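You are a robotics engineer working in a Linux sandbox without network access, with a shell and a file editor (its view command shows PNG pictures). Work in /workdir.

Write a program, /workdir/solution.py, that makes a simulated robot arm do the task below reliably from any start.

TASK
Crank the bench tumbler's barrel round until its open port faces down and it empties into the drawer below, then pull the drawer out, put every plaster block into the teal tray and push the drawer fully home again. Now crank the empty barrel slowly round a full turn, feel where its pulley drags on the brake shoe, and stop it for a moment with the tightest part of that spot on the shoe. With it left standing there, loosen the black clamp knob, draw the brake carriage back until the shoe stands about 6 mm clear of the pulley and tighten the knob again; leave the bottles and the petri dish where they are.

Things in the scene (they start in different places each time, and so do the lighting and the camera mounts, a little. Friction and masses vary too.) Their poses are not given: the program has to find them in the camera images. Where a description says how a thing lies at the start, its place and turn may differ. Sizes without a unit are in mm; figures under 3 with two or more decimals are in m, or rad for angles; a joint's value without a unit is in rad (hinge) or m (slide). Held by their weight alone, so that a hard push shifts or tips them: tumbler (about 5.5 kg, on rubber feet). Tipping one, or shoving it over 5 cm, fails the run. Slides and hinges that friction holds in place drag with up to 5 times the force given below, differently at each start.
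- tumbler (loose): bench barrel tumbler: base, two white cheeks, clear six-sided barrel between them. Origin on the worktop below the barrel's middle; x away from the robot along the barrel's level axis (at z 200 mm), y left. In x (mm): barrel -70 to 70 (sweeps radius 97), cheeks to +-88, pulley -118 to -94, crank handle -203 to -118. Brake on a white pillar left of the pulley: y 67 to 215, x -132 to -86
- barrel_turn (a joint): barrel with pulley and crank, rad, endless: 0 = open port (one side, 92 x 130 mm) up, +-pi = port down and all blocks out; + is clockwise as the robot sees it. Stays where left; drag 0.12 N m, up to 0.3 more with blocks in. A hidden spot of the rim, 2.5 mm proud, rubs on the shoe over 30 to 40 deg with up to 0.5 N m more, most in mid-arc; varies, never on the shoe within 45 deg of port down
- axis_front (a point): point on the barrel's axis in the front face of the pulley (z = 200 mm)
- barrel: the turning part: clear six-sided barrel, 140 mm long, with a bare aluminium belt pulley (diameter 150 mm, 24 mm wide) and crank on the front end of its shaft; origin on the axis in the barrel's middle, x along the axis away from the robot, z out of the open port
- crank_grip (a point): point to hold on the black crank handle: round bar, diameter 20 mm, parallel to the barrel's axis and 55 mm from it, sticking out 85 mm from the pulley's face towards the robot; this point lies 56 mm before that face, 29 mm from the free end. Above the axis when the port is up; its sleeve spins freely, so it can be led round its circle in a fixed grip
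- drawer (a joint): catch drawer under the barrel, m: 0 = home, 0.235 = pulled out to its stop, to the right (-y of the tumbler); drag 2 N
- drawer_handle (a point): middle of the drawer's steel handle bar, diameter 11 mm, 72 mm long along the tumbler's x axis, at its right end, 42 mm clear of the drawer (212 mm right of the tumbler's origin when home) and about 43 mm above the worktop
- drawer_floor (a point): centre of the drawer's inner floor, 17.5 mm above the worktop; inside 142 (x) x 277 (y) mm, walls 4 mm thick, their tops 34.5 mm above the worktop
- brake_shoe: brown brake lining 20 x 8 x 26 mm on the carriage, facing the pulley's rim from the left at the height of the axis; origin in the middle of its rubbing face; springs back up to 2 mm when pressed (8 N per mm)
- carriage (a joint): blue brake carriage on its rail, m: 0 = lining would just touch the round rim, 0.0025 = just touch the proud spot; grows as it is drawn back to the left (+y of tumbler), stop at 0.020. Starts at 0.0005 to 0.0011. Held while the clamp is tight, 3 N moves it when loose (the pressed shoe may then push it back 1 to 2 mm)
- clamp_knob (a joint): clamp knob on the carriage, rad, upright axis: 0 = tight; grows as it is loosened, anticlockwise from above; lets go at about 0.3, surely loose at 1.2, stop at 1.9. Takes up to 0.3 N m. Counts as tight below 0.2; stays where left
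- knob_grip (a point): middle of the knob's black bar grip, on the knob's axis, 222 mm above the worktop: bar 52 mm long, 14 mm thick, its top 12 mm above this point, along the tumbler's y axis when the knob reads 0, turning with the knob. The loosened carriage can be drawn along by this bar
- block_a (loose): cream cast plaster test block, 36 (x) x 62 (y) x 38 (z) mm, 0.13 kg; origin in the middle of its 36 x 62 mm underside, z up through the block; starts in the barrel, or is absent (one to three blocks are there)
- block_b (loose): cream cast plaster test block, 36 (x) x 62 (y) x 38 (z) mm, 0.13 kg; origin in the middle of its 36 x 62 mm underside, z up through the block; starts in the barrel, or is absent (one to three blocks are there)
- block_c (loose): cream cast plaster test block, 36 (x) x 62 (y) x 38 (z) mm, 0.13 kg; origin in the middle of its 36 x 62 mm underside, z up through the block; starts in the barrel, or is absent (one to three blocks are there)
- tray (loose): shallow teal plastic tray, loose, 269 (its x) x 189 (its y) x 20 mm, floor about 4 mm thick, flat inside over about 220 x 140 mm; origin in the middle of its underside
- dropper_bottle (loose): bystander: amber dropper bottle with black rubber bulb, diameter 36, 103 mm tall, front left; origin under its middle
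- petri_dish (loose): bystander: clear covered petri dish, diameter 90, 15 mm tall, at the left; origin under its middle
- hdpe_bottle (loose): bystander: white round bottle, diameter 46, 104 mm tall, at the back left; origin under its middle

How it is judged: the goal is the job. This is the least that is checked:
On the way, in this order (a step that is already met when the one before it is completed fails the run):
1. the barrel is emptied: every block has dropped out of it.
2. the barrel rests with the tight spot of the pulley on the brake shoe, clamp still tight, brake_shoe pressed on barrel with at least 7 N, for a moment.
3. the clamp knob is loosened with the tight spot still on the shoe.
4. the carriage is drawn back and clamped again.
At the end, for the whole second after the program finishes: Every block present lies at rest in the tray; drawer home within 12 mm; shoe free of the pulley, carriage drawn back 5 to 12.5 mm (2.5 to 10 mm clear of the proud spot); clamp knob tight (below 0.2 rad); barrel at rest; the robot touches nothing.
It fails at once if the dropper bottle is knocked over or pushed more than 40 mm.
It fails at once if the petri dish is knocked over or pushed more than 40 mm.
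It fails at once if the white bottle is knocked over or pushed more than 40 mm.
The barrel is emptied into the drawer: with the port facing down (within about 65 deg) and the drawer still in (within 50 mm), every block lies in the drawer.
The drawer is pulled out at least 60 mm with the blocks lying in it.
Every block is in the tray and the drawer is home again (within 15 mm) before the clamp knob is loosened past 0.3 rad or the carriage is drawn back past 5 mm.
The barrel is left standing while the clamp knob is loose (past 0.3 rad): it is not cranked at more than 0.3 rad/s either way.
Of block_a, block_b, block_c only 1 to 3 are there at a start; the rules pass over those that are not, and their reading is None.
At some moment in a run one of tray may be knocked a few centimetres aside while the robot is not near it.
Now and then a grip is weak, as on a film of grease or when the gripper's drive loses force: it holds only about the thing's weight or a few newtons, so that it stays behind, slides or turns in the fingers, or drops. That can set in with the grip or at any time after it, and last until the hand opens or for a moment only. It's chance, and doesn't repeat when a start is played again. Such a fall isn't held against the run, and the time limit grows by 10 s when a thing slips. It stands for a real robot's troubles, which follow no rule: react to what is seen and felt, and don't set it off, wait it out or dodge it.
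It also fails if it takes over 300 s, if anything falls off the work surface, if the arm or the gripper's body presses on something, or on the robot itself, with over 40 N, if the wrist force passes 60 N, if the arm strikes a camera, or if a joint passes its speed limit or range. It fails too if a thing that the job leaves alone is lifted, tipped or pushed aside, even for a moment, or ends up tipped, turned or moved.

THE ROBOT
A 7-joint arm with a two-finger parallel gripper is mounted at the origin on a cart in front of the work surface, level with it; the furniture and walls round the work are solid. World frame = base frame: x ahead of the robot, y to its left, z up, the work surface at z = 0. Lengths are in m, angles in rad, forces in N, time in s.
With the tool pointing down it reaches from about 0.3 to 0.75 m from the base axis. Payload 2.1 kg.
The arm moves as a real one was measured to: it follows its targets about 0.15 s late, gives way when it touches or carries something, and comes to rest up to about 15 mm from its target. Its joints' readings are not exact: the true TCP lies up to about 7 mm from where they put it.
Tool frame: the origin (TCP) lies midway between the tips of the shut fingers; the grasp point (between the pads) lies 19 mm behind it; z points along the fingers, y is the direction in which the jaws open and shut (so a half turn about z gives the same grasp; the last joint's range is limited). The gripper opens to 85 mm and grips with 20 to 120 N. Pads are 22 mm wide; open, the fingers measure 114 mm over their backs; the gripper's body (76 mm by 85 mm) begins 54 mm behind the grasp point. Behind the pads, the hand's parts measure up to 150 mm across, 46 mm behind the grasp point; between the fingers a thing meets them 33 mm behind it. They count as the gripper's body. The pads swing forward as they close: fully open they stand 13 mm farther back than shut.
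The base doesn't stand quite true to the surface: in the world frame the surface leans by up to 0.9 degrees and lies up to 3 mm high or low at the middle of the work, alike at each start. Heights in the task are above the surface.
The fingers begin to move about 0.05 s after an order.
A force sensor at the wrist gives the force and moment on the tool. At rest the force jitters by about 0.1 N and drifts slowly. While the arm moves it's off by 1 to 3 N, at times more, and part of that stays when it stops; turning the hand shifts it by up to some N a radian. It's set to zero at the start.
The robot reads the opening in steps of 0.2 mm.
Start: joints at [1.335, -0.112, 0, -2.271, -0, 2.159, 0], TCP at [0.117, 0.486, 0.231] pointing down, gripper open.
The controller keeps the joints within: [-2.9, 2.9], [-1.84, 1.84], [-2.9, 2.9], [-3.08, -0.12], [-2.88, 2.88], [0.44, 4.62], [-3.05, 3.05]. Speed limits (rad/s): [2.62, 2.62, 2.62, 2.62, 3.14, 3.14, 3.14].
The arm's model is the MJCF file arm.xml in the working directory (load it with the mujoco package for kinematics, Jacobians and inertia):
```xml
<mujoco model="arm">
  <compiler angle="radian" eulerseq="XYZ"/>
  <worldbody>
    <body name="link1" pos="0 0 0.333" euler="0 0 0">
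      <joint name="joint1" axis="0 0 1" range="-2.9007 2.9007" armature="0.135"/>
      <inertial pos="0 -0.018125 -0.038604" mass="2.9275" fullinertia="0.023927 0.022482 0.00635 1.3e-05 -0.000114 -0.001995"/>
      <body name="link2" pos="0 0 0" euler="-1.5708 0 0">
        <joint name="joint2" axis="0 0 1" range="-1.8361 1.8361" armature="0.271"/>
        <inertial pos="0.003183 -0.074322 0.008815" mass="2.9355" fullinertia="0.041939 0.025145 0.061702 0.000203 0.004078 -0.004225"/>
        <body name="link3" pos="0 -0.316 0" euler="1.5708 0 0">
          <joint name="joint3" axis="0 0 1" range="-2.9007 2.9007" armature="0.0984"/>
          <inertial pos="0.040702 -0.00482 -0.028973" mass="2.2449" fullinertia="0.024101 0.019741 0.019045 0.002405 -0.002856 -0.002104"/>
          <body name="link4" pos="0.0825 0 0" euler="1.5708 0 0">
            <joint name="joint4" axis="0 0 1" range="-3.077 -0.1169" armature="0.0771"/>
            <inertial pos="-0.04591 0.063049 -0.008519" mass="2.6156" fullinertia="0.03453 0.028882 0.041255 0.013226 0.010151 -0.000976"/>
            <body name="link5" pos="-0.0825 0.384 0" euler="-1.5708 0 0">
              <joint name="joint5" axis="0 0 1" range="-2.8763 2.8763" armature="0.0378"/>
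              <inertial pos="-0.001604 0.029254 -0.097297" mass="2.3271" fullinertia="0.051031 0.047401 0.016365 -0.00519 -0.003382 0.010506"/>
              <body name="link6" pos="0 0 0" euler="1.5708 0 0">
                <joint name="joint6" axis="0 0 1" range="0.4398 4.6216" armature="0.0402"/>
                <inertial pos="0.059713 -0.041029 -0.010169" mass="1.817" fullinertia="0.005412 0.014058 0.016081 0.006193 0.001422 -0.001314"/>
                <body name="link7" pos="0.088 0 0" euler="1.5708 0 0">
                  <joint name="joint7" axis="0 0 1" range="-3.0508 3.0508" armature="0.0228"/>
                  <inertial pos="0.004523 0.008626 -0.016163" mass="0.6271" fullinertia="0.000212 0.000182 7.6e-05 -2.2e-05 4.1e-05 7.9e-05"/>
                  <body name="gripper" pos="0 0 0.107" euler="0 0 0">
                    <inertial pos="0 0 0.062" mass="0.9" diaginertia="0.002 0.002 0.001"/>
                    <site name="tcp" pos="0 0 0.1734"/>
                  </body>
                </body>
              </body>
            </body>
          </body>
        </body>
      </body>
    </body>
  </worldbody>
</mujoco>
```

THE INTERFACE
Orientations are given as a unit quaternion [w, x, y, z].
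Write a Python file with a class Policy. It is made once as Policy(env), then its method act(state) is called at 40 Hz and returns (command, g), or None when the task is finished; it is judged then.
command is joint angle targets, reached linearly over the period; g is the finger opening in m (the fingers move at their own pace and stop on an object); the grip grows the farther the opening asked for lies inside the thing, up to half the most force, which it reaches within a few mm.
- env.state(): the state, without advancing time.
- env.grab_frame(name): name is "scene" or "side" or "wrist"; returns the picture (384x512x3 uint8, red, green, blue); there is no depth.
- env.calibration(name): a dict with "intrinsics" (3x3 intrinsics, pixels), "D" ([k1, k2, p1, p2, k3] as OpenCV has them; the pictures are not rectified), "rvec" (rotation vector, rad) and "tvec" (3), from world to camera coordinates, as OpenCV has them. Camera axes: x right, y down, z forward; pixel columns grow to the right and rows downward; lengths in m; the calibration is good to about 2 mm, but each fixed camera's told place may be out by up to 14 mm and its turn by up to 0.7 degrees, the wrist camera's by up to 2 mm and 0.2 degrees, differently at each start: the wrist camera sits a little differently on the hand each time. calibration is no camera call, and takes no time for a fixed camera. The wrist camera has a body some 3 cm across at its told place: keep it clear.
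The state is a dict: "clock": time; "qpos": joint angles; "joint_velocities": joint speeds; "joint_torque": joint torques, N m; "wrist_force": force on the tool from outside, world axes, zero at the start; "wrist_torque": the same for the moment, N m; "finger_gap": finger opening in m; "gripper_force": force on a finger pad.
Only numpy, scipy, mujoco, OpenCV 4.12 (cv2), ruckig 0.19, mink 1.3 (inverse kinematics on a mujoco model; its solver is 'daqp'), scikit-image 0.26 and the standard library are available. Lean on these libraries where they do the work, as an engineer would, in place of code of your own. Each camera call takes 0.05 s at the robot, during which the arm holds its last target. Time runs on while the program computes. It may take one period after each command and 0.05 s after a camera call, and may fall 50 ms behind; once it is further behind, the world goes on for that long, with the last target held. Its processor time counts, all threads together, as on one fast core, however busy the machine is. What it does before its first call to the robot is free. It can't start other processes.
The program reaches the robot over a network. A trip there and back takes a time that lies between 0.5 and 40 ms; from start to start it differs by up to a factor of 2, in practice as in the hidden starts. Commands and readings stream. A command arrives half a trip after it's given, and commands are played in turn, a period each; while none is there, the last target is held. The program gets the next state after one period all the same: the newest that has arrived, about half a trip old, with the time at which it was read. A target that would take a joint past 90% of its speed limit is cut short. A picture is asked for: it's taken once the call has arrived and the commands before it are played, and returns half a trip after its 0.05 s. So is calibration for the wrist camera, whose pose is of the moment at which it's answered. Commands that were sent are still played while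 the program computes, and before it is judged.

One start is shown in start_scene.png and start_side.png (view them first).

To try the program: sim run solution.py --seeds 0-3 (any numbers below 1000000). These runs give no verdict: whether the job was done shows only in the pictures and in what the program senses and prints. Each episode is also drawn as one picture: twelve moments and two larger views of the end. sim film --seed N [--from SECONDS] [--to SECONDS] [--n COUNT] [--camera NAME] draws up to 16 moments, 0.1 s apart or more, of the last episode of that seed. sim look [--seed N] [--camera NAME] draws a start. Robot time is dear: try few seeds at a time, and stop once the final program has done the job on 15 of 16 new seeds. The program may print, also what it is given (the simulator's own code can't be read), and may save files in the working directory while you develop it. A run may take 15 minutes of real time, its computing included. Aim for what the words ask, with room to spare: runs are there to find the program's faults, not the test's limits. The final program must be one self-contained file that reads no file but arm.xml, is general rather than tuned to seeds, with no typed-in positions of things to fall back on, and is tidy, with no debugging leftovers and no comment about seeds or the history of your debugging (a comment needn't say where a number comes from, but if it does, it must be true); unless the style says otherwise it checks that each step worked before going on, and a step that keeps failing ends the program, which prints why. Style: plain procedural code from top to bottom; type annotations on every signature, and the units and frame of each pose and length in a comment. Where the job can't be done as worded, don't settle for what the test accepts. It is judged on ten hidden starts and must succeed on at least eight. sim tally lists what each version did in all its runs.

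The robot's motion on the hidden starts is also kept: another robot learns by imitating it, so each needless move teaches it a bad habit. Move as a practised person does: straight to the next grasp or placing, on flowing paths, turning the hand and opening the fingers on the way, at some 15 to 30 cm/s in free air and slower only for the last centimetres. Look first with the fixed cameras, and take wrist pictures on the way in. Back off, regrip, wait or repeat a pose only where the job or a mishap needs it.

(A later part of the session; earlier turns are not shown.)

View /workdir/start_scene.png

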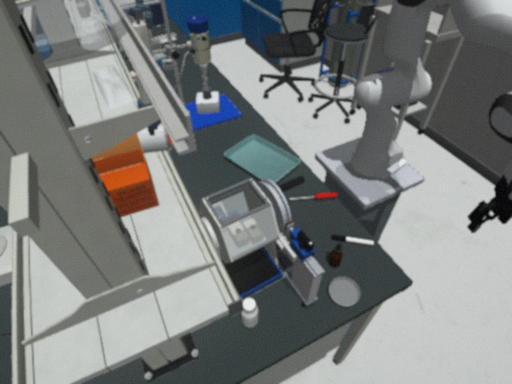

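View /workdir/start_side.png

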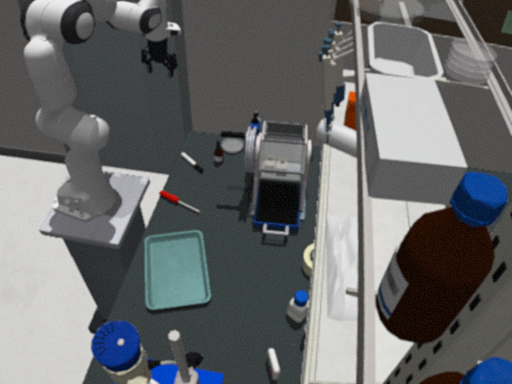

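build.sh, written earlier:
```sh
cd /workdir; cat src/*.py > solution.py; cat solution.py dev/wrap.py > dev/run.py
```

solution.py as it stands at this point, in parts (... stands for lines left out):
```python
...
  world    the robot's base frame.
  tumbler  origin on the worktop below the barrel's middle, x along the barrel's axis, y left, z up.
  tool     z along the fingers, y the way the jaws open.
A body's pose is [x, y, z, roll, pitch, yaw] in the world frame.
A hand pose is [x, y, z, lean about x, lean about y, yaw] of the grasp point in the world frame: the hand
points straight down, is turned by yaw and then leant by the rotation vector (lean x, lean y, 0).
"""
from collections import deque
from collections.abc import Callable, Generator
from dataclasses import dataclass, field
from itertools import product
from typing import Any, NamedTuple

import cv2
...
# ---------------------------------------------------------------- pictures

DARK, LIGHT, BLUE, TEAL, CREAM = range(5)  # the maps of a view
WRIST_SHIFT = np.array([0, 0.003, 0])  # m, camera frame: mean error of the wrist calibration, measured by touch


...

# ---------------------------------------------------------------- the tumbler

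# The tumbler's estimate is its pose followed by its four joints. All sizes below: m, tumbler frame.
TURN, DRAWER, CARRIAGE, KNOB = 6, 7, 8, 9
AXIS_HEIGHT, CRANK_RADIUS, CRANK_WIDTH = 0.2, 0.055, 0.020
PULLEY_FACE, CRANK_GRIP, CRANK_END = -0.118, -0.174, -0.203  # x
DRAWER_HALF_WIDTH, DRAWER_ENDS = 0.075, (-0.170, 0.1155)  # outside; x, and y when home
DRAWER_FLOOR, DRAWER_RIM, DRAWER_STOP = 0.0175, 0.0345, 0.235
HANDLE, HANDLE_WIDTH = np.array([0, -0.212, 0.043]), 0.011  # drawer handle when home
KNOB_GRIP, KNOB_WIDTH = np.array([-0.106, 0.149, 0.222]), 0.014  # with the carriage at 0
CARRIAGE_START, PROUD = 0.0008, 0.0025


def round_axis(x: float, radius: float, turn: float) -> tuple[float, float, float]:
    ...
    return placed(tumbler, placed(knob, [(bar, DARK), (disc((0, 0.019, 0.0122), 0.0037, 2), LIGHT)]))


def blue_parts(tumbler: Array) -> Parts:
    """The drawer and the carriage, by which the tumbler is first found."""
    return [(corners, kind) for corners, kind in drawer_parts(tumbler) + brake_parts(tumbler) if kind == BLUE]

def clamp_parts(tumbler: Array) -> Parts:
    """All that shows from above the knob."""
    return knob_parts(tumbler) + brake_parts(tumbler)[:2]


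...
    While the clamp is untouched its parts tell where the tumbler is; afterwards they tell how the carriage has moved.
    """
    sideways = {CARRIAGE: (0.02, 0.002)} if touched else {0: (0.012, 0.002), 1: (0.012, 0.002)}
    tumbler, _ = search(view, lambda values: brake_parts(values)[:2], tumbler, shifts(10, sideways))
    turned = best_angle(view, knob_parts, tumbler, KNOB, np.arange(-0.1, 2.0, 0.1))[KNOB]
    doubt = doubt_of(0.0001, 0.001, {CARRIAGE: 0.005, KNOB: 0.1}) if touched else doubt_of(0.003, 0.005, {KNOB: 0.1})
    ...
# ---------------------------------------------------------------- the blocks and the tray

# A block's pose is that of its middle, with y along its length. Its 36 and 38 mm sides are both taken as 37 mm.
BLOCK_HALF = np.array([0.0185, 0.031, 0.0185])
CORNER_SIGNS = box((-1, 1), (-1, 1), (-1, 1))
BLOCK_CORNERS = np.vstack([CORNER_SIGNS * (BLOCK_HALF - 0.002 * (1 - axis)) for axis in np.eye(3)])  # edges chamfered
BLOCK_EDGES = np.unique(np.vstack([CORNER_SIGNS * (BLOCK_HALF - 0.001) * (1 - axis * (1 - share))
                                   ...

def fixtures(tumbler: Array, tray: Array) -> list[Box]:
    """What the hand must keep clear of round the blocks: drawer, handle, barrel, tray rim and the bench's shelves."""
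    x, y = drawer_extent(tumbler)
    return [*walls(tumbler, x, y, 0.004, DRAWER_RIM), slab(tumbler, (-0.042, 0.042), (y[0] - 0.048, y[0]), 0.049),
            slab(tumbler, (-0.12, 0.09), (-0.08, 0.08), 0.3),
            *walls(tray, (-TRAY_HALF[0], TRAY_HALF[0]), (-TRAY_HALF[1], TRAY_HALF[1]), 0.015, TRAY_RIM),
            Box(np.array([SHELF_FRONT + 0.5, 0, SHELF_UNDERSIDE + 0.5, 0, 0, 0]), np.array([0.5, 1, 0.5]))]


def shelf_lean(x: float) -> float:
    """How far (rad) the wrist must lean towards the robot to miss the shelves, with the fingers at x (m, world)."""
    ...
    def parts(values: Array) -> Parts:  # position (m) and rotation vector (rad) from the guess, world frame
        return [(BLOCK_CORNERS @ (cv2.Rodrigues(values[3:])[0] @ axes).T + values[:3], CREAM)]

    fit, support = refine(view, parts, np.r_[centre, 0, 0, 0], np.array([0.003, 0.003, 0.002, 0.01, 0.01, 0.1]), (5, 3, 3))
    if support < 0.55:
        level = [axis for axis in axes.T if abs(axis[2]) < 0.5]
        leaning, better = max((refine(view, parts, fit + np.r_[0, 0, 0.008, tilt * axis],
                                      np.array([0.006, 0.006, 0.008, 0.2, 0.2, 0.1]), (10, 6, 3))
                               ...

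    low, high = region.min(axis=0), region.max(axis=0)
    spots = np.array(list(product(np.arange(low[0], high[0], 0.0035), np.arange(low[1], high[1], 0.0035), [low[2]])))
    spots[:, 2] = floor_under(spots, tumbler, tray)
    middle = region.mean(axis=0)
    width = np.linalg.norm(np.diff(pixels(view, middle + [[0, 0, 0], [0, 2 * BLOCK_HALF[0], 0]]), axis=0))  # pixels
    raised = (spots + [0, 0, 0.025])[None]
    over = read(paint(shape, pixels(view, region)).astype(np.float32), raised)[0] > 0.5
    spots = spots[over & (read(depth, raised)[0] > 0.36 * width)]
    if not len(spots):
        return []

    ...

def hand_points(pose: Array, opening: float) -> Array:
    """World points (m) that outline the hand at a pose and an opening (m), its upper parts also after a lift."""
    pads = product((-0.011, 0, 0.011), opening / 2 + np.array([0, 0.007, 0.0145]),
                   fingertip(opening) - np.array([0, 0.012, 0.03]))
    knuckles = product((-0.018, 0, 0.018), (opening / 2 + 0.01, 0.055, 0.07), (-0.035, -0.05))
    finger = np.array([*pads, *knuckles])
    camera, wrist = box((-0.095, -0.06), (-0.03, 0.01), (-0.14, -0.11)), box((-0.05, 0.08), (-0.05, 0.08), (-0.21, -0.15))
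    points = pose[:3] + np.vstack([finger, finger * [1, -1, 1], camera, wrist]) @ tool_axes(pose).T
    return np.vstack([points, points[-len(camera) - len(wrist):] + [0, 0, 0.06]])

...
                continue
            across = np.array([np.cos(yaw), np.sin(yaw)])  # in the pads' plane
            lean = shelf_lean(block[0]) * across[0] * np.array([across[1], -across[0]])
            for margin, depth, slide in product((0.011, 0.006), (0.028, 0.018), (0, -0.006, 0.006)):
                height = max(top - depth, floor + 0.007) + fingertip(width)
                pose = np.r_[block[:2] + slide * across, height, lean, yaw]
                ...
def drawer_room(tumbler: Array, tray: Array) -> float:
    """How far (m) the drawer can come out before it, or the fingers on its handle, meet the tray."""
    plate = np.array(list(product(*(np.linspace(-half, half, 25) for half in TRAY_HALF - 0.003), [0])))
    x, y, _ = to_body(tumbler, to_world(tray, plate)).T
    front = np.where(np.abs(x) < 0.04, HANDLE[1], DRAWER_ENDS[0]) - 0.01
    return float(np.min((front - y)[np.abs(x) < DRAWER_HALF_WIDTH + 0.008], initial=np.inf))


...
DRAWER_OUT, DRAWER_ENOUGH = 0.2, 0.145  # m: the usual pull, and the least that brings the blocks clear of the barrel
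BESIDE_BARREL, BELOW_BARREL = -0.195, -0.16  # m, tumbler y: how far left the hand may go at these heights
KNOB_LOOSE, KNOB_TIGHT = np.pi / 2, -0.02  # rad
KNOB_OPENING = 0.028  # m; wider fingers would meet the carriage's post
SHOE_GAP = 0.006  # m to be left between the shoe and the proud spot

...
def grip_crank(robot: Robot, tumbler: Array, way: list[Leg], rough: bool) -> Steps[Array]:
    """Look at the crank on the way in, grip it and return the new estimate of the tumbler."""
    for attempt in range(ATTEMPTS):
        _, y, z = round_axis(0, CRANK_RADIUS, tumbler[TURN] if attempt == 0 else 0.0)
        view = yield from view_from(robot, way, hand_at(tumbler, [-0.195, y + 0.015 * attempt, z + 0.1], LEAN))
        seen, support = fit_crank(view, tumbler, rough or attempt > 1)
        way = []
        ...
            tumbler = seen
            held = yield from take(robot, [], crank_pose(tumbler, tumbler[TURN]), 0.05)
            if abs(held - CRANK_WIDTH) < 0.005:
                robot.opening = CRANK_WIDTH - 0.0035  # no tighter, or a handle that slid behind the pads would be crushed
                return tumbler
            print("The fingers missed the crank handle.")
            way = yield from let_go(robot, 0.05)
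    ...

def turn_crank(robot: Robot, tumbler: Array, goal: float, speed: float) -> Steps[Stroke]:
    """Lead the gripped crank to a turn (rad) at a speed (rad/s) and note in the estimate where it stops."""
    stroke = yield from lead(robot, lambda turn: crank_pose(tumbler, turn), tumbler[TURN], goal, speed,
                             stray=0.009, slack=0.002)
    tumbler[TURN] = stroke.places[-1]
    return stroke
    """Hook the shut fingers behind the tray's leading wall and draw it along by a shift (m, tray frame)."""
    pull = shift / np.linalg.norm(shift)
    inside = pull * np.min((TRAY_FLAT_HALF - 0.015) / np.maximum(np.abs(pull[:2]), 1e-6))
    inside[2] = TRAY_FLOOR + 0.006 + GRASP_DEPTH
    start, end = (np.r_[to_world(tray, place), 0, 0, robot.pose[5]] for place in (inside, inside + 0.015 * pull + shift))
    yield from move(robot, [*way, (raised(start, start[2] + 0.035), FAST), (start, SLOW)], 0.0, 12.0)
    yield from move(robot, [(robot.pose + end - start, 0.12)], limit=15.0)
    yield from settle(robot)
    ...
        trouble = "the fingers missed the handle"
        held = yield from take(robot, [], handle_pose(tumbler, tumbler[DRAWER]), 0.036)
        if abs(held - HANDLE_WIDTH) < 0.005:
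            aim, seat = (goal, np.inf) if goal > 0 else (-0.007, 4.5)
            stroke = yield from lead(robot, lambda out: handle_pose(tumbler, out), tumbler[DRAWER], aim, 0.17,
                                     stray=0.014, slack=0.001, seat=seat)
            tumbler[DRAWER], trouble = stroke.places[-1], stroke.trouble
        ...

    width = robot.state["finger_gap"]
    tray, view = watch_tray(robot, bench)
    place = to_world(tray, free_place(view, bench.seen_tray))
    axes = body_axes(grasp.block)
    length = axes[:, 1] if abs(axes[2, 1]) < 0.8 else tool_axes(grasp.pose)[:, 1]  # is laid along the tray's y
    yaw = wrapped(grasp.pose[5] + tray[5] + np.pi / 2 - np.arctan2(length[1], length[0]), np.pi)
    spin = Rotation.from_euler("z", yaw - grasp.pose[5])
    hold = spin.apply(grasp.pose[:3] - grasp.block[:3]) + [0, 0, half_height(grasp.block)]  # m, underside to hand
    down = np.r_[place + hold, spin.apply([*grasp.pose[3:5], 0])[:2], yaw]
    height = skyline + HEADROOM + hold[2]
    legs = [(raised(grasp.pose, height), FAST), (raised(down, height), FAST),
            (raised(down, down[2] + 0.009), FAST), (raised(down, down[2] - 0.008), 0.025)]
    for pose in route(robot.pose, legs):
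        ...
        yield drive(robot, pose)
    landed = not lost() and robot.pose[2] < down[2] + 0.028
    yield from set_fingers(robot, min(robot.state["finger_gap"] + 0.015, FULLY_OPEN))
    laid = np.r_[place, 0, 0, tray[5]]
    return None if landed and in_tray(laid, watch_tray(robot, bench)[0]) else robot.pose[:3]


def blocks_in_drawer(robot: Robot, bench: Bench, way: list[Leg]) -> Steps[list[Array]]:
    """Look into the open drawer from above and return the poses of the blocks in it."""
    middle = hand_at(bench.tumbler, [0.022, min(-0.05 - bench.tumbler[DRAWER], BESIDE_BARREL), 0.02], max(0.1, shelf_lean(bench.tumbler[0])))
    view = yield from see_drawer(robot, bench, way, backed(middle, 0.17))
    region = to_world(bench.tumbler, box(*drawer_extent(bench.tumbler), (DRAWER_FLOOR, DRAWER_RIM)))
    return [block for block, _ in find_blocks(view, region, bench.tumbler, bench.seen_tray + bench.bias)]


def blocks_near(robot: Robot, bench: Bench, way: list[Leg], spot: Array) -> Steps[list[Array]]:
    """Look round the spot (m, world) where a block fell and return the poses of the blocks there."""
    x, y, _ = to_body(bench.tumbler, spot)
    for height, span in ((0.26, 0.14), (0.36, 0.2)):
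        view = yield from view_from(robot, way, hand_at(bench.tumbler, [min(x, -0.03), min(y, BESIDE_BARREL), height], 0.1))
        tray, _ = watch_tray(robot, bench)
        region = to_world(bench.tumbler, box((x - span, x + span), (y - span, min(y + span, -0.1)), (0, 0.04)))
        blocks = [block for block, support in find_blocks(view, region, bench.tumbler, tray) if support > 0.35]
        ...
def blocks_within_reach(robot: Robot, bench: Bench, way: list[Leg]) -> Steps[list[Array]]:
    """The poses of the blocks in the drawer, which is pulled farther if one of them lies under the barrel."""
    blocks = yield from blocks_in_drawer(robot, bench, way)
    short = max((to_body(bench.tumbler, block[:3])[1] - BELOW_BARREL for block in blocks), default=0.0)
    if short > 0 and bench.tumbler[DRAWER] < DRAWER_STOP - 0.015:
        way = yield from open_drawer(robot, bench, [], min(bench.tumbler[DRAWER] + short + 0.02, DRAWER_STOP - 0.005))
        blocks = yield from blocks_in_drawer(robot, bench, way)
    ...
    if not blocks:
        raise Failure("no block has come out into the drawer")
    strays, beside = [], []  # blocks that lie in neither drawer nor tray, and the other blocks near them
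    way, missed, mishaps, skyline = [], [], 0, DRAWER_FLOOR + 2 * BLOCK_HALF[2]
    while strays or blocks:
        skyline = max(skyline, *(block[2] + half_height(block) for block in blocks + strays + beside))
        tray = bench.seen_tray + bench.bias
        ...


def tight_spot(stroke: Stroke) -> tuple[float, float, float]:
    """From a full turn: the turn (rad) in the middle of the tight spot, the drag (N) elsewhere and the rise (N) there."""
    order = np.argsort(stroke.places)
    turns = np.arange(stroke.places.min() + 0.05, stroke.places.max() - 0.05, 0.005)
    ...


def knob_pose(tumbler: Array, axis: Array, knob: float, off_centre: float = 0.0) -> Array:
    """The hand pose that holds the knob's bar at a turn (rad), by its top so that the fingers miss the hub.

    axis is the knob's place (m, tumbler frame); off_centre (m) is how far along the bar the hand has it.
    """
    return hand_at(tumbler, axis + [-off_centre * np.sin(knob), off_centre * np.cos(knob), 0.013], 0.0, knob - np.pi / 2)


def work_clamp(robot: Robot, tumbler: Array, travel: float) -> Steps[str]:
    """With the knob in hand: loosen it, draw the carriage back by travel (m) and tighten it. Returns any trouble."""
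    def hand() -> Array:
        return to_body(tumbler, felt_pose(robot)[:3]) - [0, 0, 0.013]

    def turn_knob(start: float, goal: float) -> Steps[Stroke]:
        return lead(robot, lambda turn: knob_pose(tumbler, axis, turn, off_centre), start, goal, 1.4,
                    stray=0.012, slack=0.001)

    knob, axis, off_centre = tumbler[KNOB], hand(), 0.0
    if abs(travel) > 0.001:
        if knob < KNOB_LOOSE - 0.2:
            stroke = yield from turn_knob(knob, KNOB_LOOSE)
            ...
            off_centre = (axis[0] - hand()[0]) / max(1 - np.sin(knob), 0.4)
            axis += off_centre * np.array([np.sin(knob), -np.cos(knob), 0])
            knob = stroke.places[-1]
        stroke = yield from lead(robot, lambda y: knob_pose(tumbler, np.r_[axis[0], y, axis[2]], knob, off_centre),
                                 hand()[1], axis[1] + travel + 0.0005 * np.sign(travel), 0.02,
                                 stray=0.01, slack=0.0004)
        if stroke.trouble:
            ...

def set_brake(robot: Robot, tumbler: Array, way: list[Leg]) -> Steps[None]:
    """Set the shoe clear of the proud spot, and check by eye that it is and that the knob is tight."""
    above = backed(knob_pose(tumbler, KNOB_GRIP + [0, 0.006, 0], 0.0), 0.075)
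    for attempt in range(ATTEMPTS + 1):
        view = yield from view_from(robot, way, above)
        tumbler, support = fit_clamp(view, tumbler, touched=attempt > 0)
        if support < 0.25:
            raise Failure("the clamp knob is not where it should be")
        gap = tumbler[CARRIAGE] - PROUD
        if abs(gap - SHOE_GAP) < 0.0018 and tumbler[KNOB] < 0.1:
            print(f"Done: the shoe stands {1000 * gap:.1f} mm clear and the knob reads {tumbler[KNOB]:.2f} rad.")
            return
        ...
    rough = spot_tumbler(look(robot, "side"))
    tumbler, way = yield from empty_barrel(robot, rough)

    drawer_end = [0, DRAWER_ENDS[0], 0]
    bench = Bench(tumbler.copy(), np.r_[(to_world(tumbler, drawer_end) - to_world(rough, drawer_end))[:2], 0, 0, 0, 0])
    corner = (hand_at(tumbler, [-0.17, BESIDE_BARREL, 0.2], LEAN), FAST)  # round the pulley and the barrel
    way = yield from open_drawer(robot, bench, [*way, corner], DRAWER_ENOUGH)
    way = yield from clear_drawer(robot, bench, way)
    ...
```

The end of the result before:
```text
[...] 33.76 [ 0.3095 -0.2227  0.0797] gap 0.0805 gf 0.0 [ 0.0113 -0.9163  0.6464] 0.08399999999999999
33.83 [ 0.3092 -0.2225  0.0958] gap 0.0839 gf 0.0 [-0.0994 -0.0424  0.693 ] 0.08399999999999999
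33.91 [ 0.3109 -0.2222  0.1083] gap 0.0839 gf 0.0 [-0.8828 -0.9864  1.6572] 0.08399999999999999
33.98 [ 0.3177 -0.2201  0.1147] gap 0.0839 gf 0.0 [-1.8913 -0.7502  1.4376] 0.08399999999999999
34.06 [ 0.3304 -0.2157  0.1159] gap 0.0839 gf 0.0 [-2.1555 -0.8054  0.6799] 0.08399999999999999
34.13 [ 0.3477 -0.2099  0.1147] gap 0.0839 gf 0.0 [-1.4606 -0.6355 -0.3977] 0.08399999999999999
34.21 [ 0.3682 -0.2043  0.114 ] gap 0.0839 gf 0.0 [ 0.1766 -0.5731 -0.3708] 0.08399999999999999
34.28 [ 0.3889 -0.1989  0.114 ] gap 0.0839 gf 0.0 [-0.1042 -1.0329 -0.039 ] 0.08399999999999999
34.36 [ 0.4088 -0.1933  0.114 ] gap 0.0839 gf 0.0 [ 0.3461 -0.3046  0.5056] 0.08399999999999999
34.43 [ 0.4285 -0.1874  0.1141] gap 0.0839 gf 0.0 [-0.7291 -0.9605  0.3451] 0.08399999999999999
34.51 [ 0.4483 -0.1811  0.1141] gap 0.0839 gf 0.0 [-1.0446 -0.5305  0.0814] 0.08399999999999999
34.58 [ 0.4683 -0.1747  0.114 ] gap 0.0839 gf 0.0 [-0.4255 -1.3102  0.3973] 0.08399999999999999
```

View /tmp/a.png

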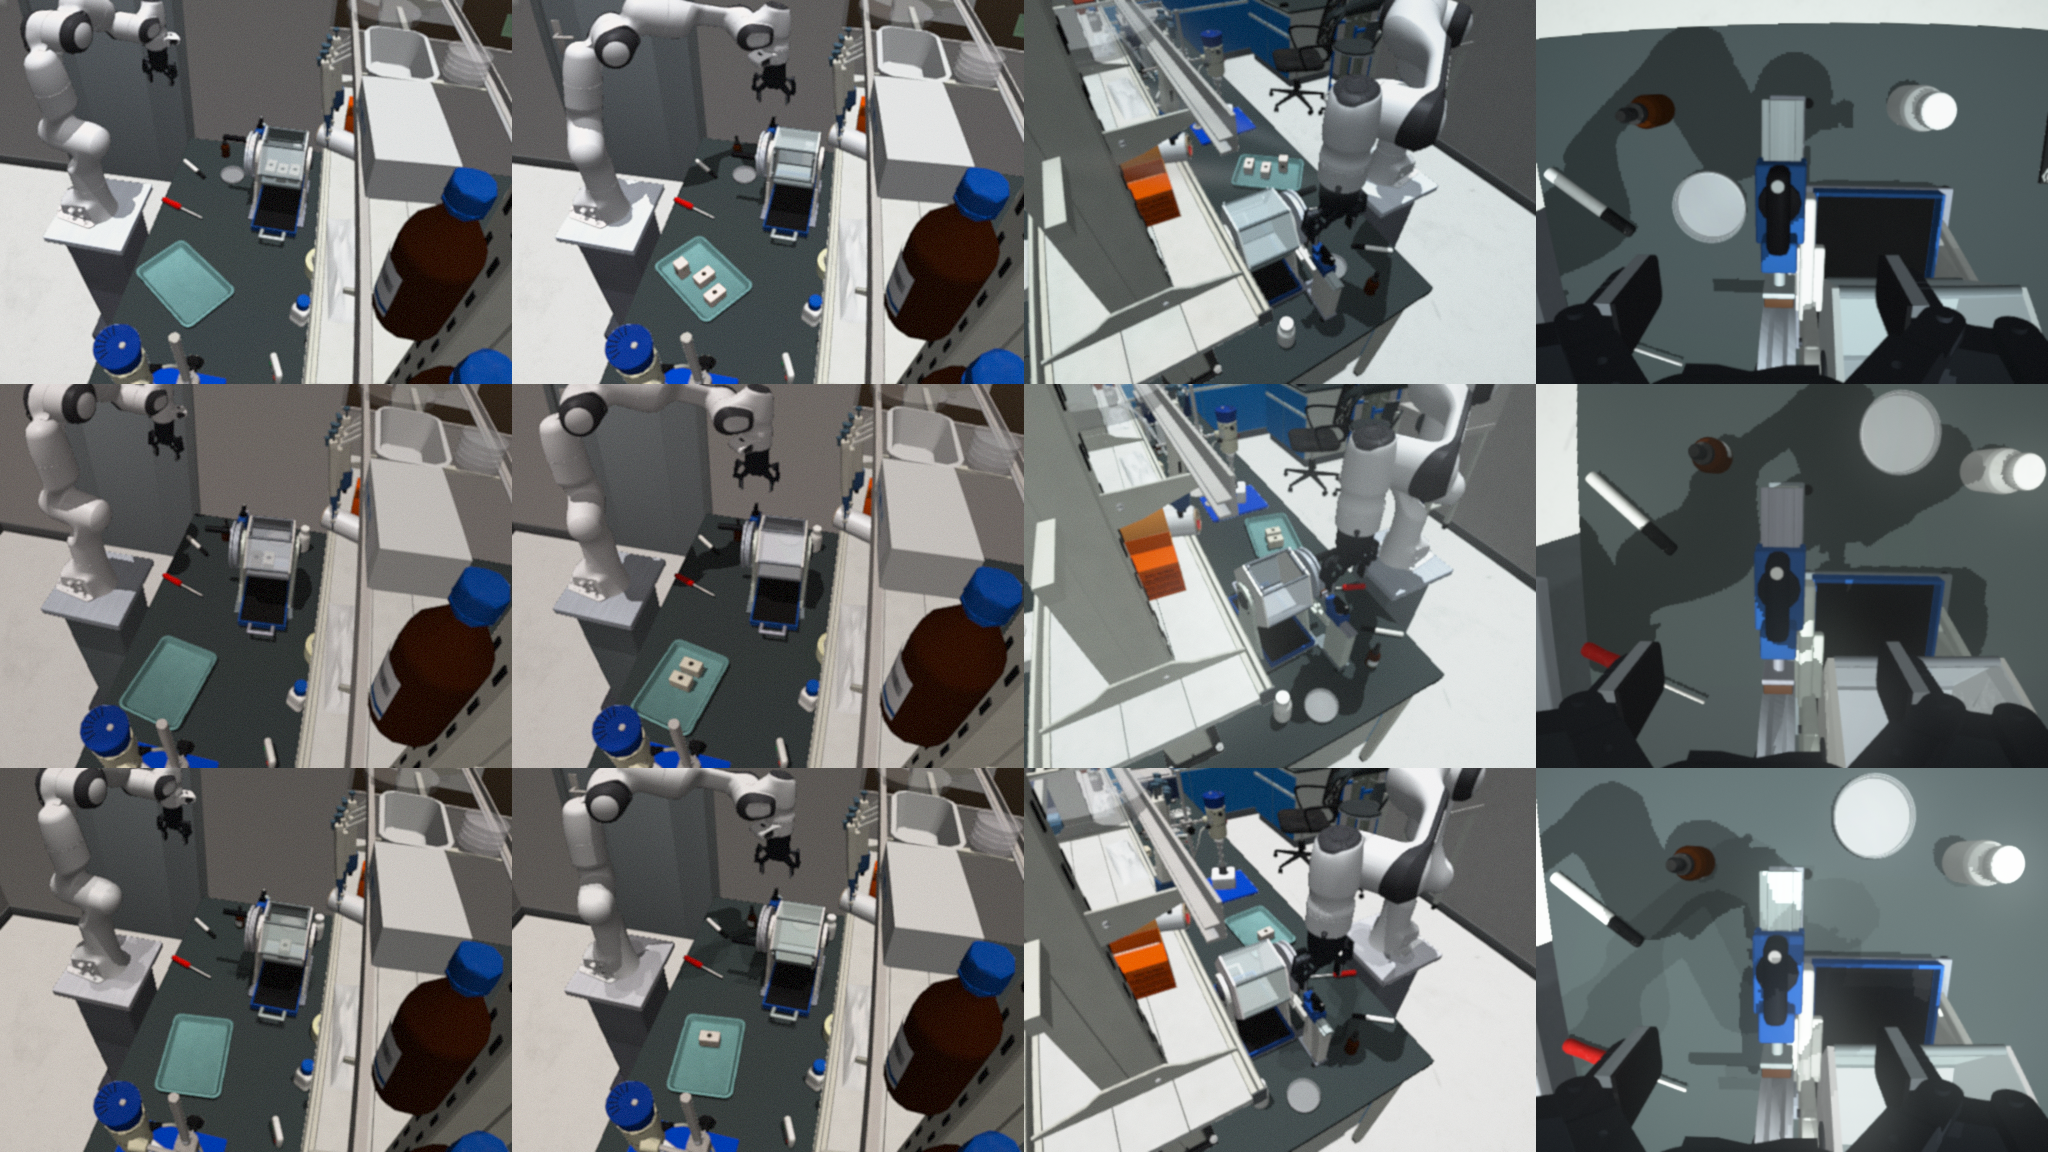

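```bash
cd /workdir && python - <<'E'
import re
def sub(fn, pairs):
    s=open(fn).read()
    for a,b in pairs:
        assert s.count(a)==1,(fn,a,s.count(a))
        s=s.replace(a,b)
    open(fn,'w').write(s)
sub('src/10_head.py',[
("from itertools import product\n","from functools import partial\nfrom itertools import product\n"),
("A body's pose is [x, y, z, roll, pitch, yaw] in the world frame.\n","A body's pose is [x, y, z, roll, pitch, yaw] in the world frame; every `tray` and `block` below is one.\nA `tumbler` is the tumbler's pose followed by its joints: barrel (rad), drawer (m), carriage (m), knob (rad).\n"),
])
sub('src/30_vision.py',[
("# m, camera frame: mean error of the wrist calibration, measured by touch","# m, camera frame: steady offset between what is seen and what is touched"),
("# The tumbler's estimate is its pose followed by its four joints. All sizes below: m, tumbler frame.\nTURN, DRAWER, CARRIAGE, KNOB = 6, 7, 8, 9\n",
 "TURN, DRAWER, CARRIAGE, KNOB = 6, 7, 8, 9  # where the joints stand in a tumbler estimate\n# All sizes and places in this section: m, tumbler frame.\n"),
("CARRIAGE_START, PROUD = 0.0008, 0.0025\n","CARRIAGE_START, PROUD = 0.0008, 0.0025  # the carriage's slide at the start, and where the shoe clears the proud spot\n"),
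("def blue_parts(tumbler: Array) -> Parts:","def carriage_parts(tumbler: Array) -> Parts:\n    \"\"\"The carriage with its post.\"\"\"\n    return brake_parts(tumbler)[:2]\n\n\ndef blue_parts(tumbler: Array) -> Parts:"),
("    return knob_parts(tumbler) + brake_parts(tumbler)[:2]","    return knob_parts(tumbler) + carriage_parts(tumbler)"),
("lambda values: brake_parts(values)[:2]","carriage_parts"),
])
sub('src/40_blocks.py',[
("BLOCK_HALF = np.array([0.0185, 0.031, 0.0185])\n","BLOCK_HALF = np.array([0.0185, 0.031, 0.0185])  # m, block frame, as are the corners and edge points\n"),
("""    x, y = drawer_extent(tumbler)
    return [*walls(tumbler, x, y, 0.004, DRAWER_RIM), slab(tumbler, (-0.042, 0.042), (y[0] - 0.048, y[0]), 0.049),
            slab(tumbler, (-0.12, 0.09), (-0.08, 0.08), 0.3),
            *walls(tray, (-TRAY_HALF[0], TRAY_HALF[0]), (-TRAY_HALF[1], TRAY_HALF[1]), 0.015, TRAY_RIM),
            Box(np.array([SHELF_FRONT + 0.5, 0, SHELF_UNDERSIDE + 0.5, 0, 0, 0]), np.array([0.5, 1, 0.5]))]
""","""    x, y = drawer_extent(tumbler)
    handle = slab(tumbler, (-0.042, 0.042), (y[0] - 0.048, y[0]), 0.049)  # m, tumbler frame
    barrel = slab(tumbler, (-0.12, 0.09), (-0.08, 0.08), 0.3)  # m, tumbler frame
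    rim = walls(tray, (-TRAY_HALF[0], TRAY_HALF[0]), (-TRAY_HALF[1], TRAY_HALF[1]), 0.015, TRAY_RIM)  # m, tray frame
    shelves = Box(np.array([SHELF_FRONT + 0.5, 0, SHELF_UNDERSIDE + 0.5, 0, 0, 0]), np.array([0.5, 1, 0.5]))  # m, world
    return [*walls(tumbler, x, y, 0.004, DRAWER_RIM), handle, barrel, *rim, shelves]
"""),
("""    fit, support = refine(view, parts, np.r_[centre, 0, 0, 0], np.array([0.003, 0.003, 0.002, 0.01, 0.01, 0.1]), (5, 3, 3))
""","""    fit, support = refine(view, parts, np.r_[centre, 0, 0, 0],
                          np.array([0.003, 0.003, 0.002, 0.01, 0.01, 0.1]), (5, 3, 3))
"""),
("""    pads = product((-0.011, 0, 0.011)""","""    # The hand's parts are given in m along the tool's axes, from the grasp point.
    pads = product((-0.011, 0, 0.011)"""),
("""    camera, wrist = box((-0.095, -0.06), (-0.03, 0.01), (-0.14, -0.11)), box((-0.05, 0.08), (-0.05, 0.08), (-0.21, -0.15))
""","""    camera = box((-0.095, -0.06), (-0.03, 0.01), (-0.14, -0.11))
    wrist = box((-0.05, 0.08), (-0.05, 0.08), (-0.21, -0.15))
"""),
("""            for margin, depth, slide in product(""","""            # In m: room beside each pad, fingertips below the block's top, and the hand off the block's middle.
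            for margin, depth, slide in product("""),
("""    spots[:, 2] = floor_under(spots, tumbler, tray)
""","""    spots[:, 2] = floor_under(spots, tumbler, tray)  # m, world: where a block might stand
"""),
("""    raised = (spots + [0, 0, 0.025])[None]
    over = read(paint(shape, pixels(view, region)).astype(np.float32), raised)[0] > 0.5
    spots = spots[over & (read(depth, raised)[0] > 0.36 * width)]
""","""    cores = (spots + [0, 0, 0.025])[None]  # m, world: well inside a block on each spot
    over = read(paint(shape, pixels(view, region)).astype(np.float32), cores)[0] > 0.5
    spots = spots[over & (read(depth, cores)[0] > 0.36 * width)]
"""),
("""    x, y, _ = to_body(tumbler, to_world(tray, plate)).T
    front = np.where(np.abs(x) < 0.04, HANDLE[1], DRAWER_ENDS[0]) - 0.01
""","""    x, y, _ = to_body(tumbler, to_world(tray, plate)).T  # m, tumbler frame: points all over the tray
    front = np.where(np.abs(x) < 0.04, HANDLE[1], DRAWER_ENDS[0]) - 0.01  # m, tumbler y of what would meet each
"""),
])
sub('src/50_job.py',[
("KNOB_OPENING = 0.028","KNOB_HOLD = np.array([0, 0, 0.013])  # m, tumbler frame, bar's middle to grasp point: the fingers then miss the hub\nKNOB_OPENING = 0.028"),
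("""        _, y, z = round_axis(0, CRANK_RADIUS, tumbler[TURN] if attempt == 0 else 0.0)
""","""        _, y, z = round_axis(0, CRANK_RADIUS, tumbler[TURN] if attempt == 0 else 0.0)  # m, tumbler frame
"""),
("""                robot.opening = CRANK_WIDTH - 0.0035  # no tighter, or a handle that slid behind the pads would be crushed
""","""                robot.opening = CRANK_WIDTH - 0.0035  # m; tighter fingers would crush a handle that slid behind them
"""),
("""lead(robot, lambda turn: crank_pose(tumbler, turn), tumbler[TURN], goal, speed,
                             stray=0.009, slack=0.002)""","""lead(robot, partial(crank_pose, tumbler), tumbler[TURN], goal, speed, stray=0.009, slack=0.002)"""),
("""    inside[2] = TRAY_FLOOR + 0.006 + GRASP_DEPTH
    start, end = (np.r_[to_world(tray, place), 0, 0, robot.pose[5]] for place in (inside, inside + 0.015 * pull + shift))
""","""    inside[2] = TRAY_FLOOR + 0.006 + GRASP_DEPTH  # m, tray frame: the grasp point just inside the wall
    start = np.r_[to_world(tray, inside), 0, 0, robot.pose[5]]  # hand pose
    end = np.r_[to_world(tray, inside + 0.015 * pull + shift), start[3:]]  # hand pose
"""),
("lambda out: handle_pose(tumbler, out)","partial(handle_pose, tumbler)"),
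("(goal, np.inf) if goal > 0 else (-0.007, 4.5)\n","(goal, np.inf) if goal > 0 else (-0.007, 4.5)  # m out, N\n"),
("    place = to_world(tray, free_place(view, bench.seen_tray))\n","    place = to_world(tray, free_place(view, bench.seen_tray))  # m, world\n"),
("    down = np.r_[place + hold, spin.apply([*grasp.pose[3:5], 0])[:2], yaw]\n    height = skyline + HEADROOM + hold[2]\n",
 "    down = np.r_[place + hold, spin.apply([*grasp.pose[3:5], 0])[:2], yaw]  # hand pose with the block set down\n    height = skyline + HEADROOM + hold[2]  # m, world z of the grasp point on the way\n"),
("    laid = np.r_[place, 0, 0, tray[5]]\n","    laid = np.r_[place, 0, 0, tray[5]]  # the block's pose\n"),
("""    middle = hand_at(bench.tumbler, [0.022, min(-0.05 - bench.tumbler[DRAWER], BESIDE_BARREL), 0.02], max(0.1, shelf_lean(bench.tumbler[0])))
    view = yield from see_drawer(robot, bench, way, backed(middle, 0.17))
""","""    middle = [0.022, min(-0.05 - bench.tumbler[DRAWER], BESIDE_BARREL), 0.02]  # m, tumbler frame
    above = backed(hand_at(bench.tumbler, middle, max(0.1, shelf_lean(bench.tumbler[0]))), 0.17)  # hand pose
    view = yield from see_drawer(robot, bench, way, above)
"""),
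("""    x, y, _ = to_body(bench.tumbler, spot)
    for height, span in ((0.26, 0.14), (0.36, 0.2)):
        view = yield from view_from(robot, way, hand_at(bench.tumbler, [min(x, -0.03), min(y, BESIDE_BARREL), height], 0.1))
""","""    x, y, _ = to_body(bench.tumbler, spot)  # m, tumbler frame, as are the height and the span of each look
    for height, span in ((0.26, 0.14), (0.36, 0.2)):
        above = hand_at(bench.tumbler, [min(x, -0.03), min(y, BESIDE_BARREL), height], 0.1)
        view = yield from view_from(robot, way, above)
"""),
("for block in blocks), default=0.0)\n","for block in blocks), default=0.0)  # m\n"),
("""    way, missed, mishaps, skyline = [], [], 0, DRAWER_FLOOR + 2 * BLOCK_HALF[2]
""","""    way, missed, mishaps = [], [], 0
    skyline = DRAWER_FLOOR + 2 * BLOCK_HALF[2]  # m, world z of the highest block's top
"""),
('''"""From a full turn: the turn (rad) in the middle of the tight spot, the drag (N) elsewhere and the rise (N) there."""''',
 '''"""From a full turn: the middle (rad) of the tight spot, the drag (N) elsewhere and the rise (N) there."""'''),
('''    """The hand pose that holds the knob's bar at a turn (rad), by its top so that the fingers miss the hub.
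''','''    """The hand pose that holds the knob's bar at a turn (rad).
'''),
("""    return hand_at(tumbler, axis + [-off_centre * np.sin(knob), off_centre * np.cos(knob), 0.013], 0.0, knob - np.pi / 2)
""","""    bar = np.array([-np.sin(knob), np.cos(knob), 0])
    return hand_at(tumbler, axis + off_centre * bar + KNOB_HOLD, 0.0, knob - np.pi / 2)
"""),
("""    def hand() -> Array:
        return to_body(tumbler, felt_pose(robot)[:3]) - [0, 0, 0.013]

    def turn_knob(start: float, goal: float) -> Steps[Stroke]:
        return lead(robot, lambda turn: knob_pose(tumbler, axis, turn, off_centre), start, goal, 1.4,
                    stray=0.012, slack=0.001)

    knob, axis, off_centre = tumbler[KNOB], hand(), 0.0
""","""    def hand() -> Array:  # m, tumbler frame: the point of the bar that the hand holds
        return to_body(tumbler, felt_pose(robot)[:3]) - KNOB_HOLD

    def on_rail(y: float) -> Array:  # the hand pose with the knob's axis at y (m, tumbler frame)
        return knob_pose(tumbler, np.r_[axis[0], y, axis[2]], knob, off_centre)

    def turn_knob(start: float, goal: float) -> Steps[Stroke]:  # rad
        return lead(robot, partial(knob_pose, tumbler, axis, off_centre=off_centre), start, goal, 1.4,
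                    stray=0.012, slack=0.001)

    knob, axis, off_centre = tumbler[KNOB], hand(), 0.0  # rad; m, tumbler frame; m along the bar
"""),
("""lead(robot, lambda y: knob_pose(tumbler, np.r_[axis[0], y, axis[2]], knob, off_centre),
                                 hand()[1], axis[1]""","""lead(robot, on_rail, hand()[1], axis[1]"""),
("KNOB_GRIP + [0, 0.006, 0], 0.0), 0.075)\n","KNOB_GRIP + [0, 0.006, 0], 0.0), 0.075)  # hand pose\n"),
("        gap = tumbler[CARRIAGE] - PROUD\n","        gap = tumbler[CARRIAGE] - PROUD  # m\n"),
("    drawer_end = [0, DRAWER_ENDS[0], 0]\n","    drawer_end = [0, DRAWER_ENDS[0], 0]  # m, tumbler frame, as are the way points below\n"),
("""    bench = Bench(tumbler.copy(), np.r_[(to_world(tumbler, drawer_end) - to_world(rough, drawer_end))[:2], 0, 0, 0, 0])
""","""    side_error = to_world(tumbler, drawer_end) - to_world(rough, drawer_end)  # m, world
    bench = Bench(tumbler.copy(), np.r_[side_error[:2], 0, 0, 0, 0])
"""),
])
E
sh dev/build.sh; awk 'length>120{print FILENAME": "FNR": "$0}' solution.py; grep -n "lambda" solution.py; head -14 solution.py; python - <<'E'
import ast,re
s=open('/workdir/solution.py').read(); t=ast.parse(s)
for n in ast.walk(t):
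    if isinstance(n,ast.FunctionDef):
        if n.returns is None or any(a.annotation is None and a.arg!='self' for a in n.args.args): print('unannotated',n.name)
names=set()
for n in t.body:
    if isinstance(n,(ast.FunctionDef,ast.ClassDef)): names.add(n.name)
    if isinstance(n,ast.Assign): names|={x.id for tt in n.targets for x in ast.walk(tt) if isinstance(x,ast.Name)}
    if isinstance(n,(ast.Import,ast.ImportFrom)): names|={(a.asname or a.name) for a in n.names}
for n in names:
    if len(re.findall(r'\b%s\b'%n,s))<2: print('unused',n)
E
cat dev/build.sh dev/faultA.py; wc -l solution.py
```

```text
solution.py: 1173:     """With the crank in hand: feel the drag over one slow turn and go the short way to its peak. Returns any trouble."""
66:    pose: Array = field(default_factory=lambda: np.zeros(6))  # planned hand pose
68:    sliding: Array = field(default_factory=lambda: np.zeros(7))  # way each joint last moved, -1 to 1
69:    trim: Array = field(default_factory=lambda: np.zeros(7))  # rad added to the targets to cancel what is left
70:    tare: Array = field(default_factory=lambda: np.zeros(6))  # wrist force (N) and moment (N m) of the free hand
564:    return max((search(view, model, trial, nudges) for trial in trials), key=lambda found: found[1])[0]
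694:                               for axis in level for tilt in (-0.3, 0.3)), key=lambda found: found[1])
837:    tray, support = max(fits, key=lambda fit: fit[1])
"""Empty the bench tumbler into the tray, feel out its tight spot and set the brake shoe clear of it.

Units are m, rad, N and s unless a comment says otherwise. Frames:
  world    the robot's base frame.
  tumbler  origin on the worktop below the barrel's middle, x along the barrel's axis, y left, z up.
  tool     z along the fingers, y the way the jaws open.
A body's pose is [x, y, z, roll, pitch, yaw] in the world frame; every `tray` and `block` below is one.
A `tumbler` is the tumbler's pose followed by its joints: barrel (rad), drawer (m), carriage (m), knob (rad).
A hand pose is [x, y, z, lean about x, lean about y, yaw] of the grasp point in the world frame: the hand
points straight down, is turned by yaw and then leant by the rotation vector (lean x, lean y, 0).
"""
from collections import deque
from collections.abc import Callable, Generator
from dataclasses import dataclass, field
unused Policy
cd /workdir; cat src/*.py > solution.py; cat solution.py dev/wrap.py > dev/run.py
cat dev/run.py dev/faultA.py > dev/runA.py; cat dev/run.py dev/faultB.py > dev/runB.py

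# drops: the fingers are opened for a moment at chosen points of the carry
_F = dict(n=0, until=-1, start=None, done=False)
def _fault(robot, st, r):
    t = st['clock']; held = st['gripper_force'] > 30 and st['finger_gap'] > .03
    if held and _F['start'] is None: _F['start'] = robot.pose[:3].copy(); _F['done'] = False; _F['n'] += 1
    if not held and r[1] > .03 and t > _F['until']: _F['start'] = None
    if held and not _F['done'] and _F['n'] in _DROPS and np.linalg.norm((robot.pose[:3] - _F['start'])[:2]) > _DROPS[_F['n']]:
        _F['done'] = True; _F['until'] = t + .2; _F['gap'] = st['finger_gap']; print('INJECT drop', robot.pose[:3])
    return (r[0], _F['gap'] + .006) if t < _F['until'] else r
_DROPS = {1: .07, 3: .12, 4: .16}
1301 solution.py
```

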